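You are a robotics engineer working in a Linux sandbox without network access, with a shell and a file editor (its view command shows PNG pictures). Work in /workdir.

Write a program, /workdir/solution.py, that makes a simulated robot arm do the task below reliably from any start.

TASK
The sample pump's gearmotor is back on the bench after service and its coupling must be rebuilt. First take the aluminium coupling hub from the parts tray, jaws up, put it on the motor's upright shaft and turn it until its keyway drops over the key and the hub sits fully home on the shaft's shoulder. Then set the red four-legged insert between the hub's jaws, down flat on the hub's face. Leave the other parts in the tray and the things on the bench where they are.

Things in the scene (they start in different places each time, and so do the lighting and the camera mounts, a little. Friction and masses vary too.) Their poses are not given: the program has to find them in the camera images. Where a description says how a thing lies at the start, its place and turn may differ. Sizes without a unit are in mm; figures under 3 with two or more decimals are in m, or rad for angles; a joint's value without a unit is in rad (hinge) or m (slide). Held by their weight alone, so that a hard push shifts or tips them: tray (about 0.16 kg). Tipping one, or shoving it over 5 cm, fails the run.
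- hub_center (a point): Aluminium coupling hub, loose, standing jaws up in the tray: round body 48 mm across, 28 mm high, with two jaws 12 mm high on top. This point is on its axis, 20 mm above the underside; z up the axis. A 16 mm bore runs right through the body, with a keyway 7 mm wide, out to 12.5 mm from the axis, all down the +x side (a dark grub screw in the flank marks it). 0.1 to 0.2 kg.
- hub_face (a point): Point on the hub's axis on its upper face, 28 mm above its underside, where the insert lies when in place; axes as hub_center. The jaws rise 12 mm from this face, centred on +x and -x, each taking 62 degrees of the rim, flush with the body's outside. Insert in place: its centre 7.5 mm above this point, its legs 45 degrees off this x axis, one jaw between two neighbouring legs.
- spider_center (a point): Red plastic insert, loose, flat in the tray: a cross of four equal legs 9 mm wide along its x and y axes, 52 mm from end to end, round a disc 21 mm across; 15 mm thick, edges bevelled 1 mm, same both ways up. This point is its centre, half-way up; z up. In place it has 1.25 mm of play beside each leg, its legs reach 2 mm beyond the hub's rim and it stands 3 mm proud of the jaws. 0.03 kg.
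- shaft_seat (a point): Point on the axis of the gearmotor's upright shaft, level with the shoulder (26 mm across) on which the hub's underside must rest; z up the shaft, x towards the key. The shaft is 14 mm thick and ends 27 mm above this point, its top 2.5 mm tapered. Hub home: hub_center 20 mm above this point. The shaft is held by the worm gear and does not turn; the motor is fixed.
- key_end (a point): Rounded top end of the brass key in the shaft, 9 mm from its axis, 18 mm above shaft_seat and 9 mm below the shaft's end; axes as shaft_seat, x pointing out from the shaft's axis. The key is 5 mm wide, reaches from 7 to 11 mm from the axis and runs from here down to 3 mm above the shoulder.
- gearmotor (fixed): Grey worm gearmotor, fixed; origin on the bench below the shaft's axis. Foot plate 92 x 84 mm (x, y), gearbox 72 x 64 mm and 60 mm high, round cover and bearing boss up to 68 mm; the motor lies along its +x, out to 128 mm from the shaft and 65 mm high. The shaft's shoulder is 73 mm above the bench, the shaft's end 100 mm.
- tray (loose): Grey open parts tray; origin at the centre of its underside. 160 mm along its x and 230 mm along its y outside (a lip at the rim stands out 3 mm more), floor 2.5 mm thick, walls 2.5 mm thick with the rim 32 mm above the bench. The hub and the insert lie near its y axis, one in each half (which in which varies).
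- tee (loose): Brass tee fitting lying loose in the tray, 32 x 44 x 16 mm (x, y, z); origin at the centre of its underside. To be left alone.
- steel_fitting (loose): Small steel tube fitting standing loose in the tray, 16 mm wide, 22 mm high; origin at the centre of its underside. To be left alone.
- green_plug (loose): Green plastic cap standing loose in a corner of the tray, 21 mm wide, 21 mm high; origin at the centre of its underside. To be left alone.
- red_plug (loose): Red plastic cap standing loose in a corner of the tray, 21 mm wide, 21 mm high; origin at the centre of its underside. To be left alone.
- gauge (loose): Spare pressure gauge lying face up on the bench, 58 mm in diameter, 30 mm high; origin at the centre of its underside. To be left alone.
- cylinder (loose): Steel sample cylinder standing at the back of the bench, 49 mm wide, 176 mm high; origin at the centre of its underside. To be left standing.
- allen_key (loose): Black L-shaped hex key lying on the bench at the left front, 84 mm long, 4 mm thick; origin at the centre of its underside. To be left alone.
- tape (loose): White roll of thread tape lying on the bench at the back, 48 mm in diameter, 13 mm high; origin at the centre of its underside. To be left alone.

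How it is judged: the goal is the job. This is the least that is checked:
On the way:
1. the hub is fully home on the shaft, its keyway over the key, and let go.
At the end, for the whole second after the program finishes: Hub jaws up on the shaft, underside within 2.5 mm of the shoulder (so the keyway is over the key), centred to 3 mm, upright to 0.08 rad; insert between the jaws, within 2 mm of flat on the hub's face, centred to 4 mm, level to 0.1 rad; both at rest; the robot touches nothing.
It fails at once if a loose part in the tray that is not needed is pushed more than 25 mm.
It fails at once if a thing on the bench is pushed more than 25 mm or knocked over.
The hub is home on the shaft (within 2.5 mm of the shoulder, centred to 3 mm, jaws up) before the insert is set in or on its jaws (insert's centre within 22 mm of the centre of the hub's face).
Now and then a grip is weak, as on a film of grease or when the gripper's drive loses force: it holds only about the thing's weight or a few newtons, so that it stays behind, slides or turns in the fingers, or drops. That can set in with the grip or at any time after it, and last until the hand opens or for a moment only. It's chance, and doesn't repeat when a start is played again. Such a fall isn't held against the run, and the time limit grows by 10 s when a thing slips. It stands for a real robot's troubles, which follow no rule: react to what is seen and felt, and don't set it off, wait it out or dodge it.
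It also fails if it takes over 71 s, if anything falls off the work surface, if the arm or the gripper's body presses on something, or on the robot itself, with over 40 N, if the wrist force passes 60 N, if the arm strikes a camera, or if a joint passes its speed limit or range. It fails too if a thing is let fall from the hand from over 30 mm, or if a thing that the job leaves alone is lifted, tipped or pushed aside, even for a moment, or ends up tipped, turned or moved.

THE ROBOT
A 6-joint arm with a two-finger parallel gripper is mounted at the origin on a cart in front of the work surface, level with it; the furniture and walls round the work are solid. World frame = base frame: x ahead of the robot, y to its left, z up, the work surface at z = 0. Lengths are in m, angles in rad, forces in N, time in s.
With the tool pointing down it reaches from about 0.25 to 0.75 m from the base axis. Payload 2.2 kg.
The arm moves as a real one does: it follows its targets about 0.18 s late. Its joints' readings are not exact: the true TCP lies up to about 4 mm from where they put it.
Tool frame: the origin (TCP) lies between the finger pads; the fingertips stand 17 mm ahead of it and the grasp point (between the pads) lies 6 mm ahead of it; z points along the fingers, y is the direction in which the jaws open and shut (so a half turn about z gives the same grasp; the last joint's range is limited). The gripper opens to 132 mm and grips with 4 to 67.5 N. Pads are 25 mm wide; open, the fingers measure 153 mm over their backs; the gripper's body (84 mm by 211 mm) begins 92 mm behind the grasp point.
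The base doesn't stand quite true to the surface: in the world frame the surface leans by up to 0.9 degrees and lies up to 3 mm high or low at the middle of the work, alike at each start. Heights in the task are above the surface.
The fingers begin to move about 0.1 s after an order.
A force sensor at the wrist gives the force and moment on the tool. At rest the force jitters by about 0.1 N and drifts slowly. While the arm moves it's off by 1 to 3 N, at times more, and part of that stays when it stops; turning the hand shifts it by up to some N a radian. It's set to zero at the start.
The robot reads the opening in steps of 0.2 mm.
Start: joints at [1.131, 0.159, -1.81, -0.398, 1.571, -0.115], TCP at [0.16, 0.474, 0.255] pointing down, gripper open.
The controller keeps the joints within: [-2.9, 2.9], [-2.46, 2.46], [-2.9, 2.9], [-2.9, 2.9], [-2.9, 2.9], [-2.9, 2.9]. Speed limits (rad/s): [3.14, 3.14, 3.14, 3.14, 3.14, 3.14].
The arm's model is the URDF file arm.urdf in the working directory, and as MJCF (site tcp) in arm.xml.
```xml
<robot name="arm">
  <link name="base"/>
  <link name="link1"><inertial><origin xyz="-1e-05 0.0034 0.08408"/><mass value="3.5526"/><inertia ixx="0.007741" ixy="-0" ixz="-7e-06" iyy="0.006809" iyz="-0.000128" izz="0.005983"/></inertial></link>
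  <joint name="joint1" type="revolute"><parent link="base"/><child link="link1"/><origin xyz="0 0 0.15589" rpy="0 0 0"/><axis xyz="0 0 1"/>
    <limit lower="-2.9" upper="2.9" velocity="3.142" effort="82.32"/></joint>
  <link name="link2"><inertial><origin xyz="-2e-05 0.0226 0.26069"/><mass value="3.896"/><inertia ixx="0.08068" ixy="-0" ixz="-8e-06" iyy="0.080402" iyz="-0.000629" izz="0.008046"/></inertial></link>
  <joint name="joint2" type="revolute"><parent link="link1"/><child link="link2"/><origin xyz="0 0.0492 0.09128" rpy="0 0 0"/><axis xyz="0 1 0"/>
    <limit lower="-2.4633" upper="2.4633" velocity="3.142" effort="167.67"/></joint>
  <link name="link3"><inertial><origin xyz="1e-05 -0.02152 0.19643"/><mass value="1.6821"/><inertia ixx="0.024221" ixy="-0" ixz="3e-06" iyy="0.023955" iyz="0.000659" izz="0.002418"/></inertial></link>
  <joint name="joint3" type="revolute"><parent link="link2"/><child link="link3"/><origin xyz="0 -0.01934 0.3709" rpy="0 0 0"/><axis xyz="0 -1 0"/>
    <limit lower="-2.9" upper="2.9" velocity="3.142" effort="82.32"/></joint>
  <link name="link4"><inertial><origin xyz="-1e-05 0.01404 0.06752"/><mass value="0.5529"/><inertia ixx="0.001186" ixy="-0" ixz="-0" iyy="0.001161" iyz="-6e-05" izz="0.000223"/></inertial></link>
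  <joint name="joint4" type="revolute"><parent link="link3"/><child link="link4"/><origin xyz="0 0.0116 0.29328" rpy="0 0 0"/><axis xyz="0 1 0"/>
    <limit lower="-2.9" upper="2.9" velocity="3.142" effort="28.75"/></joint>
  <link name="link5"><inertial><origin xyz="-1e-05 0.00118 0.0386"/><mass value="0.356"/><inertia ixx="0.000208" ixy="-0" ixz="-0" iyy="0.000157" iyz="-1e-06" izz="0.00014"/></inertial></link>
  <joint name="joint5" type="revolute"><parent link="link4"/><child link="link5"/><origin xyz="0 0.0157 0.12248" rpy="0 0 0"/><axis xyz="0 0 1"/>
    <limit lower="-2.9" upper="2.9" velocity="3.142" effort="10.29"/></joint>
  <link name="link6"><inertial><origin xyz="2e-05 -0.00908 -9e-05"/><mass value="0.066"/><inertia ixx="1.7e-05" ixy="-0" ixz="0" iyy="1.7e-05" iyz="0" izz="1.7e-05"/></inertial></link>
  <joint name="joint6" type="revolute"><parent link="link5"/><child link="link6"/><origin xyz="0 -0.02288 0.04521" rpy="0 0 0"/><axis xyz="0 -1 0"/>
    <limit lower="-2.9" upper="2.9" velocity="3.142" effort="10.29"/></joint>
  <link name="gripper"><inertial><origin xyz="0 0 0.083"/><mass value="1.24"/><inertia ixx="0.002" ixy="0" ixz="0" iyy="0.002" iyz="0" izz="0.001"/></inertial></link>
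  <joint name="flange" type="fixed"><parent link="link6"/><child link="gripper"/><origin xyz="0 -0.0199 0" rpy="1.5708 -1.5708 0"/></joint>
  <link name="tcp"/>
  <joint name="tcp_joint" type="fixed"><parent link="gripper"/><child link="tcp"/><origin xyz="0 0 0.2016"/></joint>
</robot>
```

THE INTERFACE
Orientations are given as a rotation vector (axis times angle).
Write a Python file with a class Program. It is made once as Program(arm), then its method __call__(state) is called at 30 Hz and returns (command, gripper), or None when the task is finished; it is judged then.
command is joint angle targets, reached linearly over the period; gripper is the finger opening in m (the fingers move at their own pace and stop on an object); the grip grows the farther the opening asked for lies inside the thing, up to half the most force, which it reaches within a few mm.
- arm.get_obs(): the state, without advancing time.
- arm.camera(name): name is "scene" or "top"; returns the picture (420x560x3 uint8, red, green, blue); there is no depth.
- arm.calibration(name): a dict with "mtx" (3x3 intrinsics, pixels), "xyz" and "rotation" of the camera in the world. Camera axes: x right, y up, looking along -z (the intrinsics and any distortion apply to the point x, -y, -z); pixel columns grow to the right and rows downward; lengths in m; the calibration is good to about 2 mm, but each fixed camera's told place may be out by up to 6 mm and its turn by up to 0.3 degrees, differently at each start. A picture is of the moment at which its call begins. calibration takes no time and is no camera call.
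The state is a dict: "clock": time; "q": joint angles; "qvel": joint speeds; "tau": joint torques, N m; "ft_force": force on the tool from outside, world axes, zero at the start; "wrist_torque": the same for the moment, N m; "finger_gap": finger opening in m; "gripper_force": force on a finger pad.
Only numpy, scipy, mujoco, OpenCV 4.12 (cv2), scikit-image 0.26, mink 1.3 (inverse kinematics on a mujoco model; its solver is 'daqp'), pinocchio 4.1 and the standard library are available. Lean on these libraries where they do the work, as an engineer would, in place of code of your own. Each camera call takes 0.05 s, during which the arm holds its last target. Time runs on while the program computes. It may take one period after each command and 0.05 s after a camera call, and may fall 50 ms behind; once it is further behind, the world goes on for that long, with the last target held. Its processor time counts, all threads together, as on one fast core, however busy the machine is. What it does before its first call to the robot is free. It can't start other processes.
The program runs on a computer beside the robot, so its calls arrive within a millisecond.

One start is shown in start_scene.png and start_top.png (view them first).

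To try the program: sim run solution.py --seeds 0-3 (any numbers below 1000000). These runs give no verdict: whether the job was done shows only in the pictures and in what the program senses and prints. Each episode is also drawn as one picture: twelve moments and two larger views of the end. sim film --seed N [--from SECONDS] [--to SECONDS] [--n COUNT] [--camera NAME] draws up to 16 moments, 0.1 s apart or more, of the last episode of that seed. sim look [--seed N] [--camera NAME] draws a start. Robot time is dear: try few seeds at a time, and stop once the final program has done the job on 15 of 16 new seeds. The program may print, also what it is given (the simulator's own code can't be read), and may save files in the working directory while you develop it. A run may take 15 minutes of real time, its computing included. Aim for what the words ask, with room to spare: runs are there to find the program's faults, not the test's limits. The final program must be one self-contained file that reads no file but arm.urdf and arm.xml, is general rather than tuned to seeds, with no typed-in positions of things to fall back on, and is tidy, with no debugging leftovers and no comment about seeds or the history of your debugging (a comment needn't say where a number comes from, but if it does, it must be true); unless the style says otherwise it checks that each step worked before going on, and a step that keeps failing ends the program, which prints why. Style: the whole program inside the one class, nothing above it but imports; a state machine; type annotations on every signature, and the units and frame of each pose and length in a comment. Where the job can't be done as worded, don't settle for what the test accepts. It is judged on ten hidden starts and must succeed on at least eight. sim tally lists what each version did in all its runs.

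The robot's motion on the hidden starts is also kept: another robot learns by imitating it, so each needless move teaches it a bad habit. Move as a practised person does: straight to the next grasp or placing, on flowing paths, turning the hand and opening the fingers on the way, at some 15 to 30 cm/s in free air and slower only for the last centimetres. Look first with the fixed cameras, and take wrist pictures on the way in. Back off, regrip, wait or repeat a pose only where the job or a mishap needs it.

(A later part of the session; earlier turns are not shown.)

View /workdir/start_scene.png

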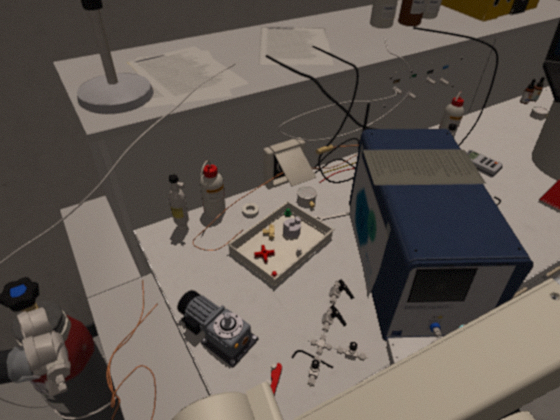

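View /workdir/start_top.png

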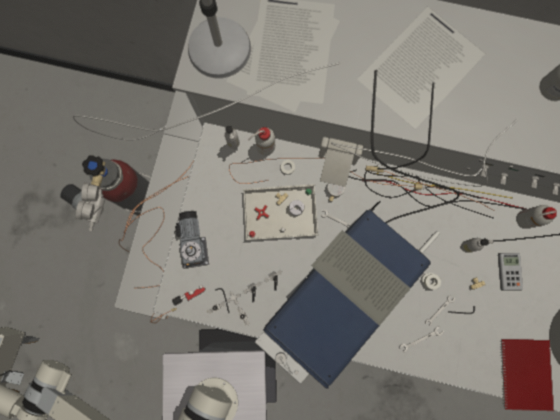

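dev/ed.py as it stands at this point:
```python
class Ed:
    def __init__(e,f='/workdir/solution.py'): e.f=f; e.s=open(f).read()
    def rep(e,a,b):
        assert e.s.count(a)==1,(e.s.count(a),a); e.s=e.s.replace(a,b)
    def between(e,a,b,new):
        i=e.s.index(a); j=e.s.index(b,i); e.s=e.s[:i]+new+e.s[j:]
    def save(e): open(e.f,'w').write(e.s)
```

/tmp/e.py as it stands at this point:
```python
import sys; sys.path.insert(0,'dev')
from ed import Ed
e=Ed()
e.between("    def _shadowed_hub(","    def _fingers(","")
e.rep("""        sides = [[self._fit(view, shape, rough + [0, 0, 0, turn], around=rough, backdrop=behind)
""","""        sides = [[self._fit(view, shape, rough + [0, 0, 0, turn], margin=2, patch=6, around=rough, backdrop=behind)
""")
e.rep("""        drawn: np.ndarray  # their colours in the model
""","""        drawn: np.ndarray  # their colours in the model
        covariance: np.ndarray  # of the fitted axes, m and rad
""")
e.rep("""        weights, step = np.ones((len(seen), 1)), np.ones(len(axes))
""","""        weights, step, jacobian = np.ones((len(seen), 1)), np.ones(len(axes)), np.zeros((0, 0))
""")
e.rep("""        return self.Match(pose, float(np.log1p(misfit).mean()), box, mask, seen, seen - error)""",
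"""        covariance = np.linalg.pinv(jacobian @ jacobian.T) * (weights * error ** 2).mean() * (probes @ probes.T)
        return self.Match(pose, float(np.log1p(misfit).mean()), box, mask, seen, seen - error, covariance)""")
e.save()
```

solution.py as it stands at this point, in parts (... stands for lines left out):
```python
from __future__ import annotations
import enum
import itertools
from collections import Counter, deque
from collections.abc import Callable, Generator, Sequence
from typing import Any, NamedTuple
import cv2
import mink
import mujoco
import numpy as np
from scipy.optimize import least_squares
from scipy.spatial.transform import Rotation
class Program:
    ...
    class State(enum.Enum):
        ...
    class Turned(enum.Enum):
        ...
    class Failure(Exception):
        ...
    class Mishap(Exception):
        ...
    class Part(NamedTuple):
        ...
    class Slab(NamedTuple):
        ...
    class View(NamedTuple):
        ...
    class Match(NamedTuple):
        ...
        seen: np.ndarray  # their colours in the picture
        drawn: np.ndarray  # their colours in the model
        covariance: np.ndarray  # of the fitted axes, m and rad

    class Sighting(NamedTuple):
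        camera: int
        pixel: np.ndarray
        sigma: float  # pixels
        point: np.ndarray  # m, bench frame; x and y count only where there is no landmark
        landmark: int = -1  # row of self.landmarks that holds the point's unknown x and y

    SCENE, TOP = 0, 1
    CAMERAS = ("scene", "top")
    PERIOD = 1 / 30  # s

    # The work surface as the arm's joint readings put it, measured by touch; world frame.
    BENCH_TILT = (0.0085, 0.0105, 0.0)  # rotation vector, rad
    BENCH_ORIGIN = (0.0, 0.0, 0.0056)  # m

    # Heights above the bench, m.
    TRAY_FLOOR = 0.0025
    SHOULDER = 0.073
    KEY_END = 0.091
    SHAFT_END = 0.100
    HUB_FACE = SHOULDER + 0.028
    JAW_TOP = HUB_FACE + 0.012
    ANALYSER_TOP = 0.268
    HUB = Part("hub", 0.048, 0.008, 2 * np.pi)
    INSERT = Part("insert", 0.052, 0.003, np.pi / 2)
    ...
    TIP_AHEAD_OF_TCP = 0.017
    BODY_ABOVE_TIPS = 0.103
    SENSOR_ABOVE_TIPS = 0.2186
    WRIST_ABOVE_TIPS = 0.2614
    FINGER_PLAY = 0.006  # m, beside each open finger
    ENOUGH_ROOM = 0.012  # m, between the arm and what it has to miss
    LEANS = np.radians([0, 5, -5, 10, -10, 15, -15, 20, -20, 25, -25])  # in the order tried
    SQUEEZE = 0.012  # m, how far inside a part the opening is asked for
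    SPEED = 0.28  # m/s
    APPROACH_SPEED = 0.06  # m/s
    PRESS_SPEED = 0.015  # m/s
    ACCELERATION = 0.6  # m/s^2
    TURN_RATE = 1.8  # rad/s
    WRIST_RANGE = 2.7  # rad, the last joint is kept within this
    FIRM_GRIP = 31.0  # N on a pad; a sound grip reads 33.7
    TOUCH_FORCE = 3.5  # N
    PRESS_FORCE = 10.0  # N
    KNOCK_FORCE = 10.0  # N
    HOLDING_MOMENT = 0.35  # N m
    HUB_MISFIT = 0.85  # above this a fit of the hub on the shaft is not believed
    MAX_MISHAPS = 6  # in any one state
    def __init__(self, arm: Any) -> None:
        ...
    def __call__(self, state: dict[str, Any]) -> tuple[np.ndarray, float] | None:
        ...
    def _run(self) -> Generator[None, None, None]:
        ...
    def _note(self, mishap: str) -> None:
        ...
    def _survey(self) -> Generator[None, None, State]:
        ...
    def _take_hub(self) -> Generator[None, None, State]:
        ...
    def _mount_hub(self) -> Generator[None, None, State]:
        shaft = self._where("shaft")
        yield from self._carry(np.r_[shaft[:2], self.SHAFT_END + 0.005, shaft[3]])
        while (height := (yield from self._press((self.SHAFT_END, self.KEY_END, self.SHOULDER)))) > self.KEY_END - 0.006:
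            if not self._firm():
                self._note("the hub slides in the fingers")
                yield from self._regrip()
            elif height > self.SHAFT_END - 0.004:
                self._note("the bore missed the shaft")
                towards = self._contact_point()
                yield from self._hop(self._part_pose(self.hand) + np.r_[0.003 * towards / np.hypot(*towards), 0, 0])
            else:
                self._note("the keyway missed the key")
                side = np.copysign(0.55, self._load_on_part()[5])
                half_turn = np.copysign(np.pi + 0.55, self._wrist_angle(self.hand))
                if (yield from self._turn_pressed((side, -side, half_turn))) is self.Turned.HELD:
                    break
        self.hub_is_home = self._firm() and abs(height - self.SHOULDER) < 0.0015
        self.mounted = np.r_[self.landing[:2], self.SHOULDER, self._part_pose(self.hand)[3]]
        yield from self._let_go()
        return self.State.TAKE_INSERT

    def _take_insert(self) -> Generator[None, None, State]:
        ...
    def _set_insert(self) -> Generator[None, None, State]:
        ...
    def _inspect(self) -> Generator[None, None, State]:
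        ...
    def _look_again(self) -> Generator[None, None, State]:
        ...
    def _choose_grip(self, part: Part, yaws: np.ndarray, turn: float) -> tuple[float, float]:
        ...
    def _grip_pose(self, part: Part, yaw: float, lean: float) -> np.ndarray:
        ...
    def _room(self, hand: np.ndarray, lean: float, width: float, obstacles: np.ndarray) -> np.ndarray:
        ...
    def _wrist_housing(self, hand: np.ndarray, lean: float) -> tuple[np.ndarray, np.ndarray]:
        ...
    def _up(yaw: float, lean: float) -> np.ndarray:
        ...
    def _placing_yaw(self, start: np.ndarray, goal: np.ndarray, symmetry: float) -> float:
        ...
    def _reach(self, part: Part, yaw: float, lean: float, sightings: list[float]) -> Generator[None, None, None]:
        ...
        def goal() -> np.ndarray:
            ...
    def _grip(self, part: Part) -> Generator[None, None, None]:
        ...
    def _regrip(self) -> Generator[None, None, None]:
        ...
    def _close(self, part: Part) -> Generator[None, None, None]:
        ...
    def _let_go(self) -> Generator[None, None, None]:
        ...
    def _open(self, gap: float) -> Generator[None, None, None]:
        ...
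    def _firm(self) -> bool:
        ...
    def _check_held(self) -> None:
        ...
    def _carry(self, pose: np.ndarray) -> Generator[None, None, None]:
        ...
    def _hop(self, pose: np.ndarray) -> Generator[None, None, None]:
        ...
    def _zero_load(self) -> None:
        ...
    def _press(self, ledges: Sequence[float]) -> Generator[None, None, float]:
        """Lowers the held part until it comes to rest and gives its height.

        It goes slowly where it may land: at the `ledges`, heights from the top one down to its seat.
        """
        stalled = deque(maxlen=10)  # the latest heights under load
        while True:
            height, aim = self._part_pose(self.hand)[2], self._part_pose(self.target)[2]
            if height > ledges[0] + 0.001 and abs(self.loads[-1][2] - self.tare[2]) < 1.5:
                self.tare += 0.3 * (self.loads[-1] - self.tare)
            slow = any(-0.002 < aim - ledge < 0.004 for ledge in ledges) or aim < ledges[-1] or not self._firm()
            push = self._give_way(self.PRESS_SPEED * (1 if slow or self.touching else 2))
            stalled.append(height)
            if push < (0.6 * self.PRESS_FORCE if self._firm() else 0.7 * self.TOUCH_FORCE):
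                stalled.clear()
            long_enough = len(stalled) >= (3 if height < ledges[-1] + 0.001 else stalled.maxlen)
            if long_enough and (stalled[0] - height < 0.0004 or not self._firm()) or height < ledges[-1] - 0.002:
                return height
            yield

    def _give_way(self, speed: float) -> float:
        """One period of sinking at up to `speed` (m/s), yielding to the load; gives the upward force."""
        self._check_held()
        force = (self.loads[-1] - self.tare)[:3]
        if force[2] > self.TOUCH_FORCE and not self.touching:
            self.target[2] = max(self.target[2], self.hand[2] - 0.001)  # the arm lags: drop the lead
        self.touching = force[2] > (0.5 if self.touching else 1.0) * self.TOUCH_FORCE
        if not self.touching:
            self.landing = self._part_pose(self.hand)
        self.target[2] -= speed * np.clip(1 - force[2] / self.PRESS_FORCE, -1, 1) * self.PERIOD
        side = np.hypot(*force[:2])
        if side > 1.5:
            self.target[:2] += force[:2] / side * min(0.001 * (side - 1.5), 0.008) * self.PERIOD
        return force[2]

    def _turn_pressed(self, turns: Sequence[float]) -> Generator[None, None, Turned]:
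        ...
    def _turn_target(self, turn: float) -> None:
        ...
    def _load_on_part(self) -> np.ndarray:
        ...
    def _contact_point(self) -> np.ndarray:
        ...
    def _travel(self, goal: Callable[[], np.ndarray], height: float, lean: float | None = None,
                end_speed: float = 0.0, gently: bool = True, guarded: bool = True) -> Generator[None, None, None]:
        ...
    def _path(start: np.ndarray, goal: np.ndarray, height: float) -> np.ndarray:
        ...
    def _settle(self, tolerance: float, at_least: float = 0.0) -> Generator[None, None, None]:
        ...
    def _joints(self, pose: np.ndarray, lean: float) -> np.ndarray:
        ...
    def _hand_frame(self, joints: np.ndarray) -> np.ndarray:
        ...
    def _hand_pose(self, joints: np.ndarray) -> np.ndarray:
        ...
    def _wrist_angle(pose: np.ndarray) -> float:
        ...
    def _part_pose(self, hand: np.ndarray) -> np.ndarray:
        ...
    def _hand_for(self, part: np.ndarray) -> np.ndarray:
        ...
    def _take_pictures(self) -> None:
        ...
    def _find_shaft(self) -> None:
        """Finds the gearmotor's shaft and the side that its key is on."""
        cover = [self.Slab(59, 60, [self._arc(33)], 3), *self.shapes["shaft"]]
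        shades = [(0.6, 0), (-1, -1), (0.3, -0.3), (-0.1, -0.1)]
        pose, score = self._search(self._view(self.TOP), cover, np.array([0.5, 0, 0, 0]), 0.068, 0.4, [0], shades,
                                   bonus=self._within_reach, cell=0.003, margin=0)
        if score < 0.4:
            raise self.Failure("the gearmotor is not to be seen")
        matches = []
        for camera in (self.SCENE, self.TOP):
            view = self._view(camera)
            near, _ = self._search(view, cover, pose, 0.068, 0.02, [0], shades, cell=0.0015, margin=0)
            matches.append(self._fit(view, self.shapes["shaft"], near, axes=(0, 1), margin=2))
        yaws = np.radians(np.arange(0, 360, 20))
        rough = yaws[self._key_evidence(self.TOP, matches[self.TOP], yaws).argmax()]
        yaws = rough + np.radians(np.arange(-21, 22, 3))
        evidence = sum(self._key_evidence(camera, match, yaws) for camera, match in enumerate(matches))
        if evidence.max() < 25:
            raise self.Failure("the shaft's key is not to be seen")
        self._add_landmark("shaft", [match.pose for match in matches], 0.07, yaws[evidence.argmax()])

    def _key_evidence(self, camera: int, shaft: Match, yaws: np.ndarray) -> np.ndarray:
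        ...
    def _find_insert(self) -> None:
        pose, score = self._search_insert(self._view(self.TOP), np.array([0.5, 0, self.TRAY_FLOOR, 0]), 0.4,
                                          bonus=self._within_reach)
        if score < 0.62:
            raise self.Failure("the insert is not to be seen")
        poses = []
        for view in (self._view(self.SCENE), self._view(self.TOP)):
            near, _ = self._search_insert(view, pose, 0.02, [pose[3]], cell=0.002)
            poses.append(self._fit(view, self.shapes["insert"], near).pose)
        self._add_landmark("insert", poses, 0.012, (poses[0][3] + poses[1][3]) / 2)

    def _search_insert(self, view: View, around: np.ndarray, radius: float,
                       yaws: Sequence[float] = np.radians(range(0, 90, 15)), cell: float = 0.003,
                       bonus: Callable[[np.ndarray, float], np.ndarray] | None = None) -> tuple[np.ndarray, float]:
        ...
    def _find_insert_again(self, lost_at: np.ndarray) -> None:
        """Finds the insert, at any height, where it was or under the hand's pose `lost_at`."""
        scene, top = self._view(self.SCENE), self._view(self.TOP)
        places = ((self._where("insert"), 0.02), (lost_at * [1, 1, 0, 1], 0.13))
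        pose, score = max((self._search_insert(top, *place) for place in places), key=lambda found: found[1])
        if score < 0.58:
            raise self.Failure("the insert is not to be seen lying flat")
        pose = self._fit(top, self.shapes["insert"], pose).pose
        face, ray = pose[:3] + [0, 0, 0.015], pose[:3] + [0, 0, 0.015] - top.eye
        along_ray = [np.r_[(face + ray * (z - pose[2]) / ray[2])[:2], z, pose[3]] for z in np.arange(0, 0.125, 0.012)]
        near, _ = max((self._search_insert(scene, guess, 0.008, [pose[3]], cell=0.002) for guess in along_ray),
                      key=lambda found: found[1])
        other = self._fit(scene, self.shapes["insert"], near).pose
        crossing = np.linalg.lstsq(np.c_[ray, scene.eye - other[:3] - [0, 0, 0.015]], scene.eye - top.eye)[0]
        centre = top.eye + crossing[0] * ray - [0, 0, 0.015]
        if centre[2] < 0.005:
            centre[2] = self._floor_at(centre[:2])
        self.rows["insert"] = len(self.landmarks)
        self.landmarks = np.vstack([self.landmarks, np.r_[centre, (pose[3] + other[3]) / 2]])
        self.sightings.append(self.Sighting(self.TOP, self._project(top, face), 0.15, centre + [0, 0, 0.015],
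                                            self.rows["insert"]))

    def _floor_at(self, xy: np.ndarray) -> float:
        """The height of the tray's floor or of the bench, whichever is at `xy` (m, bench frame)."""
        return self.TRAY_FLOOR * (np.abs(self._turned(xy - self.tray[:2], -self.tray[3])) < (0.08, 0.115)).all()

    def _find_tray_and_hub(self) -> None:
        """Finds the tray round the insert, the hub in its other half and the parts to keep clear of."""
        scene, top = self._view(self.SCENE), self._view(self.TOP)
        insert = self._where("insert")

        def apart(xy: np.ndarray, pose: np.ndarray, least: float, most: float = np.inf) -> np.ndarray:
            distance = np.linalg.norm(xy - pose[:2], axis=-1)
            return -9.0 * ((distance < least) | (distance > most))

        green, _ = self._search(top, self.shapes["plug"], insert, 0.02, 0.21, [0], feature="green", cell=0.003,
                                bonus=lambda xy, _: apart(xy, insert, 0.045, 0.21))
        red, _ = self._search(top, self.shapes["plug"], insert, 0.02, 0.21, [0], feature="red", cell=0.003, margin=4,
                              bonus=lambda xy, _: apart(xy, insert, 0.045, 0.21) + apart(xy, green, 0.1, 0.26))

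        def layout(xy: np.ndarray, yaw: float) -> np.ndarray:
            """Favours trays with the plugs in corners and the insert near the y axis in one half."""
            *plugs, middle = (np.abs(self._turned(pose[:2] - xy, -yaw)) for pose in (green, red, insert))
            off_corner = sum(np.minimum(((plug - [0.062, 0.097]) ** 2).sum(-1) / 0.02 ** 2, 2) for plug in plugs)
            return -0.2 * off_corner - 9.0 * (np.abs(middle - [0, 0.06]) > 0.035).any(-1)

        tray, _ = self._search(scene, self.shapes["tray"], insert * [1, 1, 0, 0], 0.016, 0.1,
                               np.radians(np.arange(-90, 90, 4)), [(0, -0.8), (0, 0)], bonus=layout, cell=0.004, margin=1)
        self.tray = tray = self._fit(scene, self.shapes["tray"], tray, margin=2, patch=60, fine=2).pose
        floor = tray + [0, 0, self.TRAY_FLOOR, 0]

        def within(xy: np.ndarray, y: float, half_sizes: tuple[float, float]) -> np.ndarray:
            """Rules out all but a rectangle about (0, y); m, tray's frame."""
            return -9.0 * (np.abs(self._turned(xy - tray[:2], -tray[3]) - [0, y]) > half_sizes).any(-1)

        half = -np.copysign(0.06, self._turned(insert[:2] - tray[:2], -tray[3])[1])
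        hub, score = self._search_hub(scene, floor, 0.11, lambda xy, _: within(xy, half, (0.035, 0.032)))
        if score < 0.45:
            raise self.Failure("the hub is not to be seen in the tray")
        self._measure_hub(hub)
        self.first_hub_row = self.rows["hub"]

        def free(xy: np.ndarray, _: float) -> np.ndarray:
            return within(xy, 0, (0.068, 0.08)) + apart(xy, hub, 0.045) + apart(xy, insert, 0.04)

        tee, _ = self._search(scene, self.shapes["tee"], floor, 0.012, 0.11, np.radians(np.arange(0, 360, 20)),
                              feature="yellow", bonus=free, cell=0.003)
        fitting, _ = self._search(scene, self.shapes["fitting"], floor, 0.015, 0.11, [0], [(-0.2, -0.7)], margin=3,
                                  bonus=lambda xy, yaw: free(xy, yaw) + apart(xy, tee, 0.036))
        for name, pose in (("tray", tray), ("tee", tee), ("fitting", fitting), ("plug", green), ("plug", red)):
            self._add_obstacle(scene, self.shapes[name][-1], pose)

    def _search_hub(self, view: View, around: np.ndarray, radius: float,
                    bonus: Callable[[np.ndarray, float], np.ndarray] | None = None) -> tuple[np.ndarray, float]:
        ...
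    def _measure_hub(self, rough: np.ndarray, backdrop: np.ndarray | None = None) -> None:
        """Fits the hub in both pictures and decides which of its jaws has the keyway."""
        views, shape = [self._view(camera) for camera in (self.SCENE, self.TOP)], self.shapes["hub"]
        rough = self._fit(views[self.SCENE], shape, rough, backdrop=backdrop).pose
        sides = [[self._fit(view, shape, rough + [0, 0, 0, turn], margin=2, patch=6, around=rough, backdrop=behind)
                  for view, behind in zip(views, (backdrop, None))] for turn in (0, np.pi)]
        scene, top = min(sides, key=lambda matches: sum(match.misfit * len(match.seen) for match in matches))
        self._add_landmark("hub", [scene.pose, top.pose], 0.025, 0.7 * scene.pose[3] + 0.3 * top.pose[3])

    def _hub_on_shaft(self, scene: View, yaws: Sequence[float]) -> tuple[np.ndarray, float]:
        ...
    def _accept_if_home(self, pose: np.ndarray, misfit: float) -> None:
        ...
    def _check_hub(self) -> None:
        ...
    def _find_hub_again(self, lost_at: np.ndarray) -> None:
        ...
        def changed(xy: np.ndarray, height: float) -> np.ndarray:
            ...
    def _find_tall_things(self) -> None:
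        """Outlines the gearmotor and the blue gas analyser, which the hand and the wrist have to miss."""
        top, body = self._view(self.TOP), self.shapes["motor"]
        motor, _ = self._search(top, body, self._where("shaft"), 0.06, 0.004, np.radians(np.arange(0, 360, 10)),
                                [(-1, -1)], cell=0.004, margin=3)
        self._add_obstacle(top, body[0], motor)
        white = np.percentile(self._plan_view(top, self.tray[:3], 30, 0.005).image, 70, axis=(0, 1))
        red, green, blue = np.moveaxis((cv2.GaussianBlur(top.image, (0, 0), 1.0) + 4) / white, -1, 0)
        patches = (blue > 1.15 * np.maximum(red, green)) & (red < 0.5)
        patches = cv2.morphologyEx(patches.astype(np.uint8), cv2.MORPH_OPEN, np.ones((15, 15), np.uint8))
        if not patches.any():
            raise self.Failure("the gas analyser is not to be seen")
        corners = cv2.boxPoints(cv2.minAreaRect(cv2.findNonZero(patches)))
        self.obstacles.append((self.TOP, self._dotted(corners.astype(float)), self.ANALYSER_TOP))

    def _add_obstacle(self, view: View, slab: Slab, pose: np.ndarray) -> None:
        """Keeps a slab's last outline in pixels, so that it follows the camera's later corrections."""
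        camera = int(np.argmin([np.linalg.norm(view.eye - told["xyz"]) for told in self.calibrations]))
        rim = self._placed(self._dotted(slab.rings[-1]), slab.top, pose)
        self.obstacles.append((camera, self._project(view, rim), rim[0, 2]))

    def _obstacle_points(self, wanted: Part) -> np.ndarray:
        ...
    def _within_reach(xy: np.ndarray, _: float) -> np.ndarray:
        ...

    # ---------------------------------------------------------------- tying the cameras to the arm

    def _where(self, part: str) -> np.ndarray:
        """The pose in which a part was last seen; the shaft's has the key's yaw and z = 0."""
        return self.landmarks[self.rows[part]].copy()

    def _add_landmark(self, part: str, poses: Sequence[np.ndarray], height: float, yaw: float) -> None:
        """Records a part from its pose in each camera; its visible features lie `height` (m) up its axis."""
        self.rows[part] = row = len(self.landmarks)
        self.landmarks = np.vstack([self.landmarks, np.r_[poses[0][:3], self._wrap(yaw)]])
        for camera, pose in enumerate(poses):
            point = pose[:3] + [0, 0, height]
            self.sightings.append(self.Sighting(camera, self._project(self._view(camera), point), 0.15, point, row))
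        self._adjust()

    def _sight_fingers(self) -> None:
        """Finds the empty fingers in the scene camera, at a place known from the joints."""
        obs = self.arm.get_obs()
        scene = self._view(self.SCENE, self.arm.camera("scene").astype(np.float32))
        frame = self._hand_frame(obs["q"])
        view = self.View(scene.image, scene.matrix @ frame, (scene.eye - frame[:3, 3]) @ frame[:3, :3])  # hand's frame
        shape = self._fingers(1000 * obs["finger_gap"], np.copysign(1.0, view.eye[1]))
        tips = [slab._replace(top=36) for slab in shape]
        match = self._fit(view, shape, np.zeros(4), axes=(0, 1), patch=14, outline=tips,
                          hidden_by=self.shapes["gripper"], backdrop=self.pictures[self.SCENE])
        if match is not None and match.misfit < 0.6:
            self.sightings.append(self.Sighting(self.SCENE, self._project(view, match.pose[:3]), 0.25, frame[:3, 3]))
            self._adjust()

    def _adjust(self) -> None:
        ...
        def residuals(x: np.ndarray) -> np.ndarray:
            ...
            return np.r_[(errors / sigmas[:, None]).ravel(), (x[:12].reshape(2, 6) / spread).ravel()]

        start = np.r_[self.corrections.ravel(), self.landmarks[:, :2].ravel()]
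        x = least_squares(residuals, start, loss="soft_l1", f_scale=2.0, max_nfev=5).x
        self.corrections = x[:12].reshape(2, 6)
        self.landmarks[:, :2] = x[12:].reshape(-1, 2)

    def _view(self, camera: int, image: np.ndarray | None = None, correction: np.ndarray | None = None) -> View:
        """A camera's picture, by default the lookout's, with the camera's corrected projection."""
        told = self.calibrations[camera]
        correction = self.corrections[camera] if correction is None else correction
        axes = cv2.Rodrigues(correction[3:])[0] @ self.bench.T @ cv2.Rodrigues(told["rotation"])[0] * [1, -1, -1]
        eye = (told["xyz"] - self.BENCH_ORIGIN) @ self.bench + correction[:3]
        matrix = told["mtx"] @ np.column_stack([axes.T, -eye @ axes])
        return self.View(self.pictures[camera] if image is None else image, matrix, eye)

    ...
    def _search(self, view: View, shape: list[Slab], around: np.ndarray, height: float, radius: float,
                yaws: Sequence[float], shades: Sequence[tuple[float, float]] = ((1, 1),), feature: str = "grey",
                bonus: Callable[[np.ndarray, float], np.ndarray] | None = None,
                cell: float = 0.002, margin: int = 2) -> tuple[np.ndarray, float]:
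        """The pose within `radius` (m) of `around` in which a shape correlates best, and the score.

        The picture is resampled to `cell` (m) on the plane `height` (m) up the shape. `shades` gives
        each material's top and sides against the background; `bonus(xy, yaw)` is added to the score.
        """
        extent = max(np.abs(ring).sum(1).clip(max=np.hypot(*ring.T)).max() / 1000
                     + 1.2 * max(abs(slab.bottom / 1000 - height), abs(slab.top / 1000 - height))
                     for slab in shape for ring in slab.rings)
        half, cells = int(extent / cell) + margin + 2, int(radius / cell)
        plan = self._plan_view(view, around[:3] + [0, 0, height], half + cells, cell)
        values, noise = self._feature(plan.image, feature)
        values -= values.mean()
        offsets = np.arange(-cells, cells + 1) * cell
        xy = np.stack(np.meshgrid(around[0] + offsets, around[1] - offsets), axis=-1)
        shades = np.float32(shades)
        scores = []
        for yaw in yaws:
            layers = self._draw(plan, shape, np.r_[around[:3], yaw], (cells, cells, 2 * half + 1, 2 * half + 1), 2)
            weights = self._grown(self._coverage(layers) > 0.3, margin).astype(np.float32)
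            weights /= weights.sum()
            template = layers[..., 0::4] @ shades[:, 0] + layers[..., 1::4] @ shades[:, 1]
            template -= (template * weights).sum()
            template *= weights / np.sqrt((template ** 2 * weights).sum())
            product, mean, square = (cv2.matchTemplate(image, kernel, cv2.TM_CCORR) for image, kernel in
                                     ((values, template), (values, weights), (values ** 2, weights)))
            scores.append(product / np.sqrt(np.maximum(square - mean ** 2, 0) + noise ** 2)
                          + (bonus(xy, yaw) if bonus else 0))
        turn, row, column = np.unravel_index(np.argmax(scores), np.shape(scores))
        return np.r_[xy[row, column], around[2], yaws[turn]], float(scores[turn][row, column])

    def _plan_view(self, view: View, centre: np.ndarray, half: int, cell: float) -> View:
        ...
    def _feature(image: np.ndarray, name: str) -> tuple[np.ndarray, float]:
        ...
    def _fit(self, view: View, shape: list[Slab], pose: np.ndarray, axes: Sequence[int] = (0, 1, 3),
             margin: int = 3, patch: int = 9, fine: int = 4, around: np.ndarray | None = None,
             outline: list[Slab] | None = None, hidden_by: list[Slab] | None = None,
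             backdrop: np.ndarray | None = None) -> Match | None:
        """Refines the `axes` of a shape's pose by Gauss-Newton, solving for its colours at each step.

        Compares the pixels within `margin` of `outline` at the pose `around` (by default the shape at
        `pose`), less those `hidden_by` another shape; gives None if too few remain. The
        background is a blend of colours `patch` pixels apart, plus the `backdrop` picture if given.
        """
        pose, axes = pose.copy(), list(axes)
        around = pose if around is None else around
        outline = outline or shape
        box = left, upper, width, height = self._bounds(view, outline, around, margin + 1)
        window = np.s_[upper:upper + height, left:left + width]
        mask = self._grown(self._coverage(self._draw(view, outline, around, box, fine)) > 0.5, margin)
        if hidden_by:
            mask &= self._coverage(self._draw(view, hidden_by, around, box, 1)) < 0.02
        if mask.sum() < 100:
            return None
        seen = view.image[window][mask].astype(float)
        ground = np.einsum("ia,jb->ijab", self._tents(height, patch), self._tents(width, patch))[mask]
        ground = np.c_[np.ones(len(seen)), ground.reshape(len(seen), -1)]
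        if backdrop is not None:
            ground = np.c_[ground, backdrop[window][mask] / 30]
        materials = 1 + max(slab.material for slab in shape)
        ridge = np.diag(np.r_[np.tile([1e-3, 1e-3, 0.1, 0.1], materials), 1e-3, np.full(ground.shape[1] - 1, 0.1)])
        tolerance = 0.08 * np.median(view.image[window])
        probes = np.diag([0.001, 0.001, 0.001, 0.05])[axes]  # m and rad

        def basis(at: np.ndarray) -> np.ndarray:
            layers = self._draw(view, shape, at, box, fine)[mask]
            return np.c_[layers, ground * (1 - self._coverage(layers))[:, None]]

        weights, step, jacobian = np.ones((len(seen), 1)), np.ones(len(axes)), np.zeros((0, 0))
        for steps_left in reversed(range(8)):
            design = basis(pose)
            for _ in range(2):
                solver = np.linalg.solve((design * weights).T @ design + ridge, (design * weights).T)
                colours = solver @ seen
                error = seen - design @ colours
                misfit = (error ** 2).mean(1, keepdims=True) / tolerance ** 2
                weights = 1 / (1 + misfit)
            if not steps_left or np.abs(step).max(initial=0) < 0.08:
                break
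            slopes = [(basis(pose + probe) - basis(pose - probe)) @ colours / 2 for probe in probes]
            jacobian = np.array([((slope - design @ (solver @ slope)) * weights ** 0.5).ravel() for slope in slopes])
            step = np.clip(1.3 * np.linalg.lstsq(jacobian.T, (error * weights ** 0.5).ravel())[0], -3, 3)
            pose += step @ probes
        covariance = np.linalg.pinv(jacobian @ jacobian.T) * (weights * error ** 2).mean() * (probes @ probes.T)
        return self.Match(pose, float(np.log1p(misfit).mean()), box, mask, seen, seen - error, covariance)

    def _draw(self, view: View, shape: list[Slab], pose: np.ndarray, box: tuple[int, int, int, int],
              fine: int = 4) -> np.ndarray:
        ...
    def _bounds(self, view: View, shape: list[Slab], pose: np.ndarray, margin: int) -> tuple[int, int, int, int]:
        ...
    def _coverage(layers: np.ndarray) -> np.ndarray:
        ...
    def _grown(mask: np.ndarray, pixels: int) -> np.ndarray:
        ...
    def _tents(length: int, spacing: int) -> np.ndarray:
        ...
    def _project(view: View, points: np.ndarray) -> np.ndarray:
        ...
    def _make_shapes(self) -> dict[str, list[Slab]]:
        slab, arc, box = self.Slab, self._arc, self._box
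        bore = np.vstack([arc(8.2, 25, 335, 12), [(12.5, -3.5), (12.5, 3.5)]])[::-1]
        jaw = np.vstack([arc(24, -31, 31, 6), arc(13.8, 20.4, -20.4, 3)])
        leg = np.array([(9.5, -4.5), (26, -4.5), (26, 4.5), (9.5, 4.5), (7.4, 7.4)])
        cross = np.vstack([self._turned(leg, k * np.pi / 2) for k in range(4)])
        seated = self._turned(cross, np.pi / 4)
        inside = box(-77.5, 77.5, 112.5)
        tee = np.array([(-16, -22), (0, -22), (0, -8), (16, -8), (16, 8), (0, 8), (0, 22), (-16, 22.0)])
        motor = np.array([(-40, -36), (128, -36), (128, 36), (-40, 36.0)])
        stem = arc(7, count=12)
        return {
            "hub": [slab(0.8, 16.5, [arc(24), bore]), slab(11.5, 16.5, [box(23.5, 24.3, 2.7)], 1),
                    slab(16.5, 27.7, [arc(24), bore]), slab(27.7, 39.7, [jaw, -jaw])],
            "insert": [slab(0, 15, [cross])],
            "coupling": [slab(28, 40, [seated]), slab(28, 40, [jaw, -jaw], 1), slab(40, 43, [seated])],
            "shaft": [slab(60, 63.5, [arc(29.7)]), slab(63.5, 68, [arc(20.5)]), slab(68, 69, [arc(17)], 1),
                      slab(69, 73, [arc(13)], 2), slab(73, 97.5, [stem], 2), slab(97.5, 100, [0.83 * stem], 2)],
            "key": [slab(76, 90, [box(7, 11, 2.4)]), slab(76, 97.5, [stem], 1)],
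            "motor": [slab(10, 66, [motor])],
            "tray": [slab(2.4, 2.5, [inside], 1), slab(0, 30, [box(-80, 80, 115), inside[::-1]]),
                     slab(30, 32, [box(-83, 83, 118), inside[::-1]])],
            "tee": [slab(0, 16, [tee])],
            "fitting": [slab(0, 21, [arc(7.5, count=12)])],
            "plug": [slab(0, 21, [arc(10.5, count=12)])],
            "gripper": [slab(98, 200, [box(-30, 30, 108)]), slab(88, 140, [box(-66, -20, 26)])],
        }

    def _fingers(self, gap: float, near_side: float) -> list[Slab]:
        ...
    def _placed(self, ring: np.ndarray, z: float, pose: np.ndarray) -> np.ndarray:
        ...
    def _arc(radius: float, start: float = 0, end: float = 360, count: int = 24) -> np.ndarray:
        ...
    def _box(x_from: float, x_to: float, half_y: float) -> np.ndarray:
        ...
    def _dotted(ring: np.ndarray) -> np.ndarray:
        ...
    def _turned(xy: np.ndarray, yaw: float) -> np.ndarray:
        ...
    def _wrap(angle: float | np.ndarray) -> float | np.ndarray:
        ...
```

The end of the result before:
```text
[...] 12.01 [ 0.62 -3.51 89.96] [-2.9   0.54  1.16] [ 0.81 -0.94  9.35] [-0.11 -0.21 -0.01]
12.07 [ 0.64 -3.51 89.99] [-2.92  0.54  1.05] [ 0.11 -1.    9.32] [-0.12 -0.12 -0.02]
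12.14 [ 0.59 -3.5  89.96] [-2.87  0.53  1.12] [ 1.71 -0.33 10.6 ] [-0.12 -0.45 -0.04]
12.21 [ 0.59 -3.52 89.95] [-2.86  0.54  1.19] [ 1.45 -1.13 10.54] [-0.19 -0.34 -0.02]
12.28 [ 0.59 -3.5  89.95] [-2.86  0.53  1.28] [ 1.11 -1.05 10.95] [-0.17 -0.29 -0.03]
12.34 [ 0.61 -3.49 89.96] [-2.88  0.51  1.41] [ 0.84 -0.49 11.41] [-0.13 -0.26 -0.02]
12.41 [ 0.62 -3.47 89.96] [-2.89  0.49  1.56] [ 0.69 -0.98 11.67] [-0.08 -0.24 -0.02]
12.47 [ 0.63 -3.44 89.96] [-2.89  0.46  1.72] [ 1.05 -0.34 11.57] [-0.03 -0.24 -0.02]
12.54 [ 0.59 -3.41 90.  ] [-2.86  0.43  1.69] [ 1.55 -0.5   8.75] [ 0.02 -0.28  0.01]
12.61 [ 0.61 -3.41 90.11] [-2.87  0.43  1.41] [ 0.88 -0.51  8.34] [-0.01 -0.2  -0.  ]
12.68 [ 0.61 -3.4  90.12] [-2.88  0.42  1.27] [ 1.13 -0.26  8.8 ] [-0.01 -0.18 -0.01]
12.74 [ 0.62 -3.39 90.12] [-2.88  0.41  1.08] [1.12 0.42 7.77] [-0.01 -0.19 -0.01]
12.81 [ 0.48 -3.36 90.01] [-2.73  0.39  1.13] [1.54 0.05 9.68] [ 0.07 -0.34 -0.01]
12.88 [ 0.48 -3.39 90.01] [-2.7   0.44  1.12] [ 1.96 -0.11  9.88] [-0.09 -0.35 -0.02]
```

```bash
cd /workdir && cat > /tmp/e.py <<'EOF'
import sys; sys.path.insert(0,'dev')
from ed import Ed
e=Ed()
e.rep("""        sigma: float  # pixels
""","""        weight: np.ndarray  # 2 x 2, turns an error in pixels into standard deviations
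""")
e.rep("""            "gripper": [slab(98, 200, [box(-30, 30, 108)]), slab(88, 140, [box(-66, -20, 26)])],
""","""            "gripper": [slab(85, 116, [box(-14, 14, 55)]), slab(108, 145, [box(-64, -20, 23)]),
                        slab(116, 200, [box(-26, 26, 105)])],
""")
e.between("        tips = [slab._replace(top=36)","    def _view(self, camera",'''        tips = [slab._replace(top=45) for slab in shape]
        match = self._fit(view, shape, np.zeros(4), axes=(0, 1), patch=14, outline=tips,
                          hidden_by=self.shapes["gripper"], backdrop=self.pictures[self.SCENE])
        if match.misfit < 1.2:
            pixel = self._project(view, match.pose[:3])
            slopes = (self._project(view, match.pose[:3] + 0.001 * np.eye(3)[:2]) - pixel).T / 0.001
            # The fit's own covariance is far too hopeful: it takes the pixels' errors to be independent.
            covariance = self.PIXEL_NOISE ** 2 * np.eye(2) + 150 * slopes @ match.covariance @ slopes.T
            weight = np.linalg.inv(np.linalg.cholesky(covariance))
            self.sightings.append(self.Sighting(self.SCENE, pixel, weight, frame[:3, 3]))
            self._adjust()

    def _adjust(self) -> None:
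        """Corrects both cameras' poses and the landmarks' places to agree with all the sightings."""
        cameras, pixels, weights, points, rows = (np.array(column) for column in zip(*self.sightings))

        def residuals(x: np.ndarray) -> np.ndarray:
            points[rows >= 0, :2] = x[12:].reshape(-1, 2)[rows[rows >= 0]]
            errors = np.zeros_like(pixels)
            for camera, correction in enumerate(x[:12].reshape(2, 6)):
                mine = cameras == camera
                errors[mine] = self._project(self._view(camera, correction=correction), points[mine]) - pixels[mine]
            return np.r_[np.einsum("nij,nj->ni", weights, errors).ravel(), x[:12] / self.CAMERA_DOUBT]

        start = np.r_[self.corrections.ravel(), self.landmarks[:, :2].ravel()]
        x = least_squares(residuals, start, loss="soft_l1", f_scale=2.0, max_nfev=5).x
        self.corrections = x[:12].reshape(2, 6)
        self.landmarks[:, :2] = x[12:].reshape(-1, 2)

''')
e.rep("""    PERIOD = 1 / 30  # s
""","""    PERIOD = 1 / 30  # s
    PIXEL_NOISE = 0.15  # pixels, standard deviation of a good sighting
    CAMERA_DOUBT = 0.004  # m and rad, standard deviation of a camera's told pose about the arm's
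""")
e.between("    def _add_landmark(","    def _sight_fingers(",'''    def _add_landmark(self, part: str, pose: np.ndarray, seen: dict[int, np.ndarray], height: float) -> None:
        """Records a part at about `pose`, with its pose as each camera has `seen` it.

        The features that the cameras go by lie `height` (m) up its axis.
        """
        self.rows[part] = row = len(self.landmarks)
        self.landmarks = np.vstack([self.landmarks, np.r_[pose[:3], self._wrap(pose[3])]])
        for camera, fitted in seen.items():
            point = fitted[:3] + [0, 0, height]
            pixel = self._project(self._view(camera), point)
            self.sightings.append(self.Sighting(camera, pixel, np.eye(2) / self.PIXEL_NOISE, point, row))
        self._adjust()

''')
e.rep("""        self._add_landmark("shaft", [match.pose for match in matches], 0.07, yaws[evidence.argmax()])""",
"""        seen = {camera: match.pose for camera, match in enumerate(matches)}
        self._add_landmark("shaft", np.r_[pose[:3], yaws[evidence.argmax()]], seen, 0.07)""")
e.rep("""        poses = []
        for view in (self._view(self.SCENE), self._view(self.TOP)):
            near, _ = self._search_insert(view, pose, 0.02, [pose[3]], cell=0.002)
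            poses.append(self._fit(view, self.shapes["insert"], near).pose)
        self._add_landmark("insert", poses, 0.012, (poses[0][3] + poses[1][3]) / 2)
""","""        seen = {}
        for camera in (self.SCENE, self.TOP):
            view = self._view(camera)
            near, _ = self._search_insert(view, pose, 0.02, [pose[3]], cell=0.002)
            seen[camera] = self._fit(view, self.shapes["insert"], near).pose
        self._add_landmark("insert", np.mean(list(seen.values()), axis=0), seen, 0.012)
""")
e.between("""        self.rows["insert"] = len(self.landmarks)""","    def _floor_at(","""        pose = np.r_[centre, (pose[3] + other[3]) / 2]
        self._add_landmark("insert", pose, {self.TOP: pose}, 0.015)

""")
e.rep("""        self._add_landmark("hub", [scene.pose, top.pose], 0.025, 0.7 * scene.pose[3] + 0.3 * top.pose[3])""",
"""        self._add_landmark("hub", 0.7 * scene.pose + 0.3 * top.pose, {self.SCENE: scene.pose, self.TOP: top.pose}, 0.025)""")
# fit never None
e.rep("""backdrop: np.ndarray | None = None) -> Match | None:""","""backdrop: np.ndarray | None = None) -> Match:""")
e.rep("""less those `hidden_by` another shape; gives None if too few remain. The
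        background is a blend of colours `patch` pixels apart, plus the `backdrop` picture if given.""",
"""less those `hidden_by` another shape; the misfit is infinite if too few remain. The
        background is a blend of colours `patch` pixels apart, plus the `backdrop` picture if given.""")
e.rep("""        if mask.sum() < 100:
            return None
        seen = view.image[window][mask].astype(float)
""","""        seen = view.image[window][mask].astype(float)
        if len(seen) < 60:
            return self.Match(pose, np.inf, box, mask, seen, seen, np.eye(len(axes)))
""")
# press
e.between("        stalled = deque(maxlen=10)","    def _give_way(",'''        loaded = []  # its heights since it last came under load
        while True:
            height, aim = self._part_pose(self.hand)[2], self._part_pose(self.target)[2]
            if height > ledges[0] + 0.001 and abs(self.loads[-1][2] - self.tare[2]) < 1.5:
                self.tare += 0.3 * (self.loads[-1] - self.tare)
            slow = any(-0.002 < aim - ledge < 0.004 for ledge in ledges) or aim < ledges[-1] or not self._firm()
            force = self._give_way(self.PRESS_SPEED * (1 if slow or self.touching else 2))
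            loaded.append(height)
            if force[2] < (0.6 * self.PRESS_FORCE if self._firm() else 0.7 * self.TOUCH_FORCE):
                loaded.clear()
            on_slope = self._firm() and np.hypot(*force[:2]) > 2.5  # a taper takes time to steer the arm
            periods = 3 if height < ledges[-1] + 0.001 else 30 if on_slope else 10
            stalled = len(loaded) >= periods and (loaded[-periods] - height < 0.0004 or not self._firm())
            if stalled or height < ledges[-1] - 0.002:
                return height
            yield

''')
e.rep('''    def _give_way(self, speed: float) -> float:
        """One period of sinking at up to `speed` (m/s), yielding to the load; gives the upward force."""''',
'''    def _give_way(self, speed: float) -> np.ndarray:
        """One period of sinking at up to `speed` (m/s), yielding to the load; gives the force on the part."""''')
e.rep("        return force[2]\n","        return force\n")
e.rep("np.r_[0.003 * towards","np.r_[0.0025 * towards")
# obstacles
e.rep("""    def _add_obstacle(self, view: View, slab: Slab, pose: np.ndarray) -> None:""","""    def _add_obstacle(self, camera: int, view: View, slab: Slab, pose: np.ndarray) -> None:""")
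e.rep("""        camera = int(np.argmin([np.linalg.norm(view.eye - told["xyz"]) for told in self.calibrations]))
""","")
e.rep("self._add_obstacle(scene, self","self._add_obstacle(self.SCENE, scene, self")
e.rep("self._add_obstacle(top, body","self._add_obstacle(self.TOP, top, body")
e.rep("np.abs(ring).sum(1).clip(max=np.hypot(*ring.T)).max() / 1000","np.hypot(*ring.T).max() / 1000")
e.save()
EOF
python /tmp/e.py && OMP_NUM_THREADS=1 python dev/t_survey.py 2>&1 | cut -c1-200
```

```text
0 0.63+0.03s ins 0.82 hub 0.88 grips [-40.    0.   41.7  10. ] room [[ 12.4 117.2  32.3]
 [ 14.   93.2  18. ]] upright [[183.2 112.4  32.3]
 [103.5  34.6  -6. ]] corner [ 229.4 -162.8] [ 555.  -459.5]
1 0.60+0.04s ins 0.82 hub 0.93 grips [-50.    0.   23.6  10. ] room [[ 13.2 131.3  39.9]
 [  7.4  64.6  12.4]] upright [[199.3 128.6  39.9]
 [102.6  33.9  -6. ]] corner [ 229.9 -155.6] [ 550.2 -452.4]
2 0.65+0.05s ins 0.81 hub 0.60 grips [-80.    0.  -80.8   0. ] room [[15.5 78.  14.7]
 [17.7 74.2 42.4]] upright [[145.2  74.4  14.7]
 [194.6 125.8  42.4]] corner [ 229.9 -158.2] [ 554.5 -455.5]
3 0.65+0.07s ins 0.83 hub 0.85 grips [ 0. 15. 72.  0.] room [[ 12.   37.4  18.3]
 [ 11.6 122.3  34.9]] upright [[ 95.7  25.2  -6. ]
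 [182.9 114.3  34.9]] corner [ 229.1 -158.3] [ 549.2 -459.7]
4 0.64+0.04s ins 0.79 hub 0.91 grips [40.   0.  42.3  5. ] room [[ 11.  192.7  65. ]
 [ 13.2 111.4  18.3]] upright [[224.8 154.2  65. ]
 [128.5  59.9   1.9]] corner [ 224.8 -157.5] [ 546.4 -457. ]
5 0.66+0.06s ins 0.82 hub 0.87 grips [-10.   10.  -43.1   0. ] room [[ 9.4 32.8  9.8]
 [ 4.9 61.5 40.3]] upright [[103.5  32.8  -6. ]
 [186.1 117.2  40.3]] corner [ 224.7 -157.5] [ 556.4 -454.7]
6 0.70+0.04s ins 0.74 hub 0.87 grips [-10.    0.  -95.1   0. ] room [[ 15.8 112.2  34.6]
 [ 14.6 100.1  21.1]] upright [[192.5 121.6  34.6]
 [156.4  87.6  21.1]] corner [ 227.4 -165.3] [ 552.8 -461. ]
7 0.67+0.04s ins 0.81 hub 0.91 grips [  0.   0. -72.   0.] room [[ 11.2 155.1  70.3]
 [ 12.7 103.3  35. ]] upright [[232.3 161.7  70.3]
 [172.1 103.4  35. ]] corner [ 230.9 -159.1] [ 550.2 -461.5]
8 0.62+0.01s ins 0.78 hub 0.89 grips [ -20.     0.  -115.2  -10. ] room [[ 14.8 112.7  45.4]
 [ 17.3  91.9  17. ]] upright [[191.9 121.2  45.4]
 [101.9  33.4  -6. ]] corner [ 227.1 -159.8] [ 555.1 -462. ]
9 0.64+0.06s ins 0.80 hub 0.91 grips [-20.   15.  -76.4   0. ] room [[13.5 36.8 12.3]
 [17.1 55.9 35.2]] upright [[105.4  34.7  -6. ]
 [189.3 120.4  35.2]] corner [ 222.8 -155.9] [ 553.1 -452.1]
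10 0.70+0.04s ins 0.83 hub 0.90 grips [  20.    0. -137.  -20.] room [[ 11.7 125.6  41.5]
 [  9.5  97.2  21.6]] upright [[186.6 116.   41.5]
 [ 65.1   0.   -6. ]] corner [ 228.6 -161. ] [ 549.8 -459.4]
11 0.64+0.04s ins 0.88 hub 0.66 grips [-30.    0.   45.1   0. ] room [[ 17.4 148.5  69. ]
 [ 11.  128.5  23.7]] upright [[222.9 152.2  69. ]
 [150.4  81.6  23.7]] corner [ 222.1 -161.7] [ 546.  -459.2]
12 0.66+0.02s ins 0.81 hub 0.91 grips [ 10.    0.  -74.3   0. ] room [[ 15.4 104.4  28.7]
 [ 13.3  50.4  47.5]] upright [[175.7 104.9  28.7]
 [211.3 142.5  47.5]] corner [ 224.7 -158.9] [ 549.5 -455.8]
13 0.67+0.07s ins 0.82 hub 0.84 grips [ 80.    5.  -49.2   0. ] room [[11.6 60.  11.2]
 [20.  89.4 14.8]] upright [[119.7  49.1  -1.6]
 [155.   86.3  14.8]] corner [ 228.4 -162.9] [ 549.5 -461.7]
14 0.73+0.04s ins 0.83 hub 0.85 grips [ -70.    0. -154.  -10.] room [[ 17.1 142.   55.9]
 [ 14.4  85.   15.2]] upright [[212.8 141.9  55.9]
 [102.7  33.9  -6. ]] corner [ 224.1 -156.2] [ 554.6 -451. ]
15 0.67+0.05s ins 0.77 hub 0.87 grips [-40.    0.  103.4   0. ] room [[ 11.  164.9  76.3]
 [ 20.8  77.3  29.8]] upright [[231.2 160.5  76.3]
 [155.4  86.7  29.8]] corner [ 222.1 -166.8] [ 545.3 -465. ]
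16 0.65+0.05s ins 0.80 hub 0.86 grips [-50.    0.  -40.2   0. ] room [[ 22.1 101.5  38.4]
 [ 15.3  42.   59.7]] upright [[169.8  99.   38.4]
 [210.3 141.5  59.7]] corner [ 223.  -158.3] [ 552.6 -456.1]
17 0.68+0.06s ins 0.83 hub 0.88 grips [-70.    0.  -11.2  10. ] room [[ 13.5 133.9  50.4]
 [ 12.4  46.3  16.2]] upright [[205.  134.5  50.4]
 [115.   46.3  -5.5]] corner [ 230.7 -161. ] [ 550.  -460.7]
18 0.58+0.05s ins 0.79 hub 0.88 grips [-50.    0.  -10.5   0. ] room [[ 13.  182.4  88.1]
 [ 13.6  94.4  38.8]] upright [[250.6 179.8  88.1]
 [172.7 103.8  38.8]] corner [ 226.5 -159.7] [ 550.9 -453.8]
19 0.67+0.04s ins 0.76 hub 0.92 grips [  30.    0. -115.  -10.] room [[ 10.8 177.5  65.6]
 [ 21.8 109.2  23.6]] upright [[227.  156.2  65.6]
 [118.3  49.3  -4.8]] corner [ 222.5 -159.3] [ 551.2 -452.9]
```

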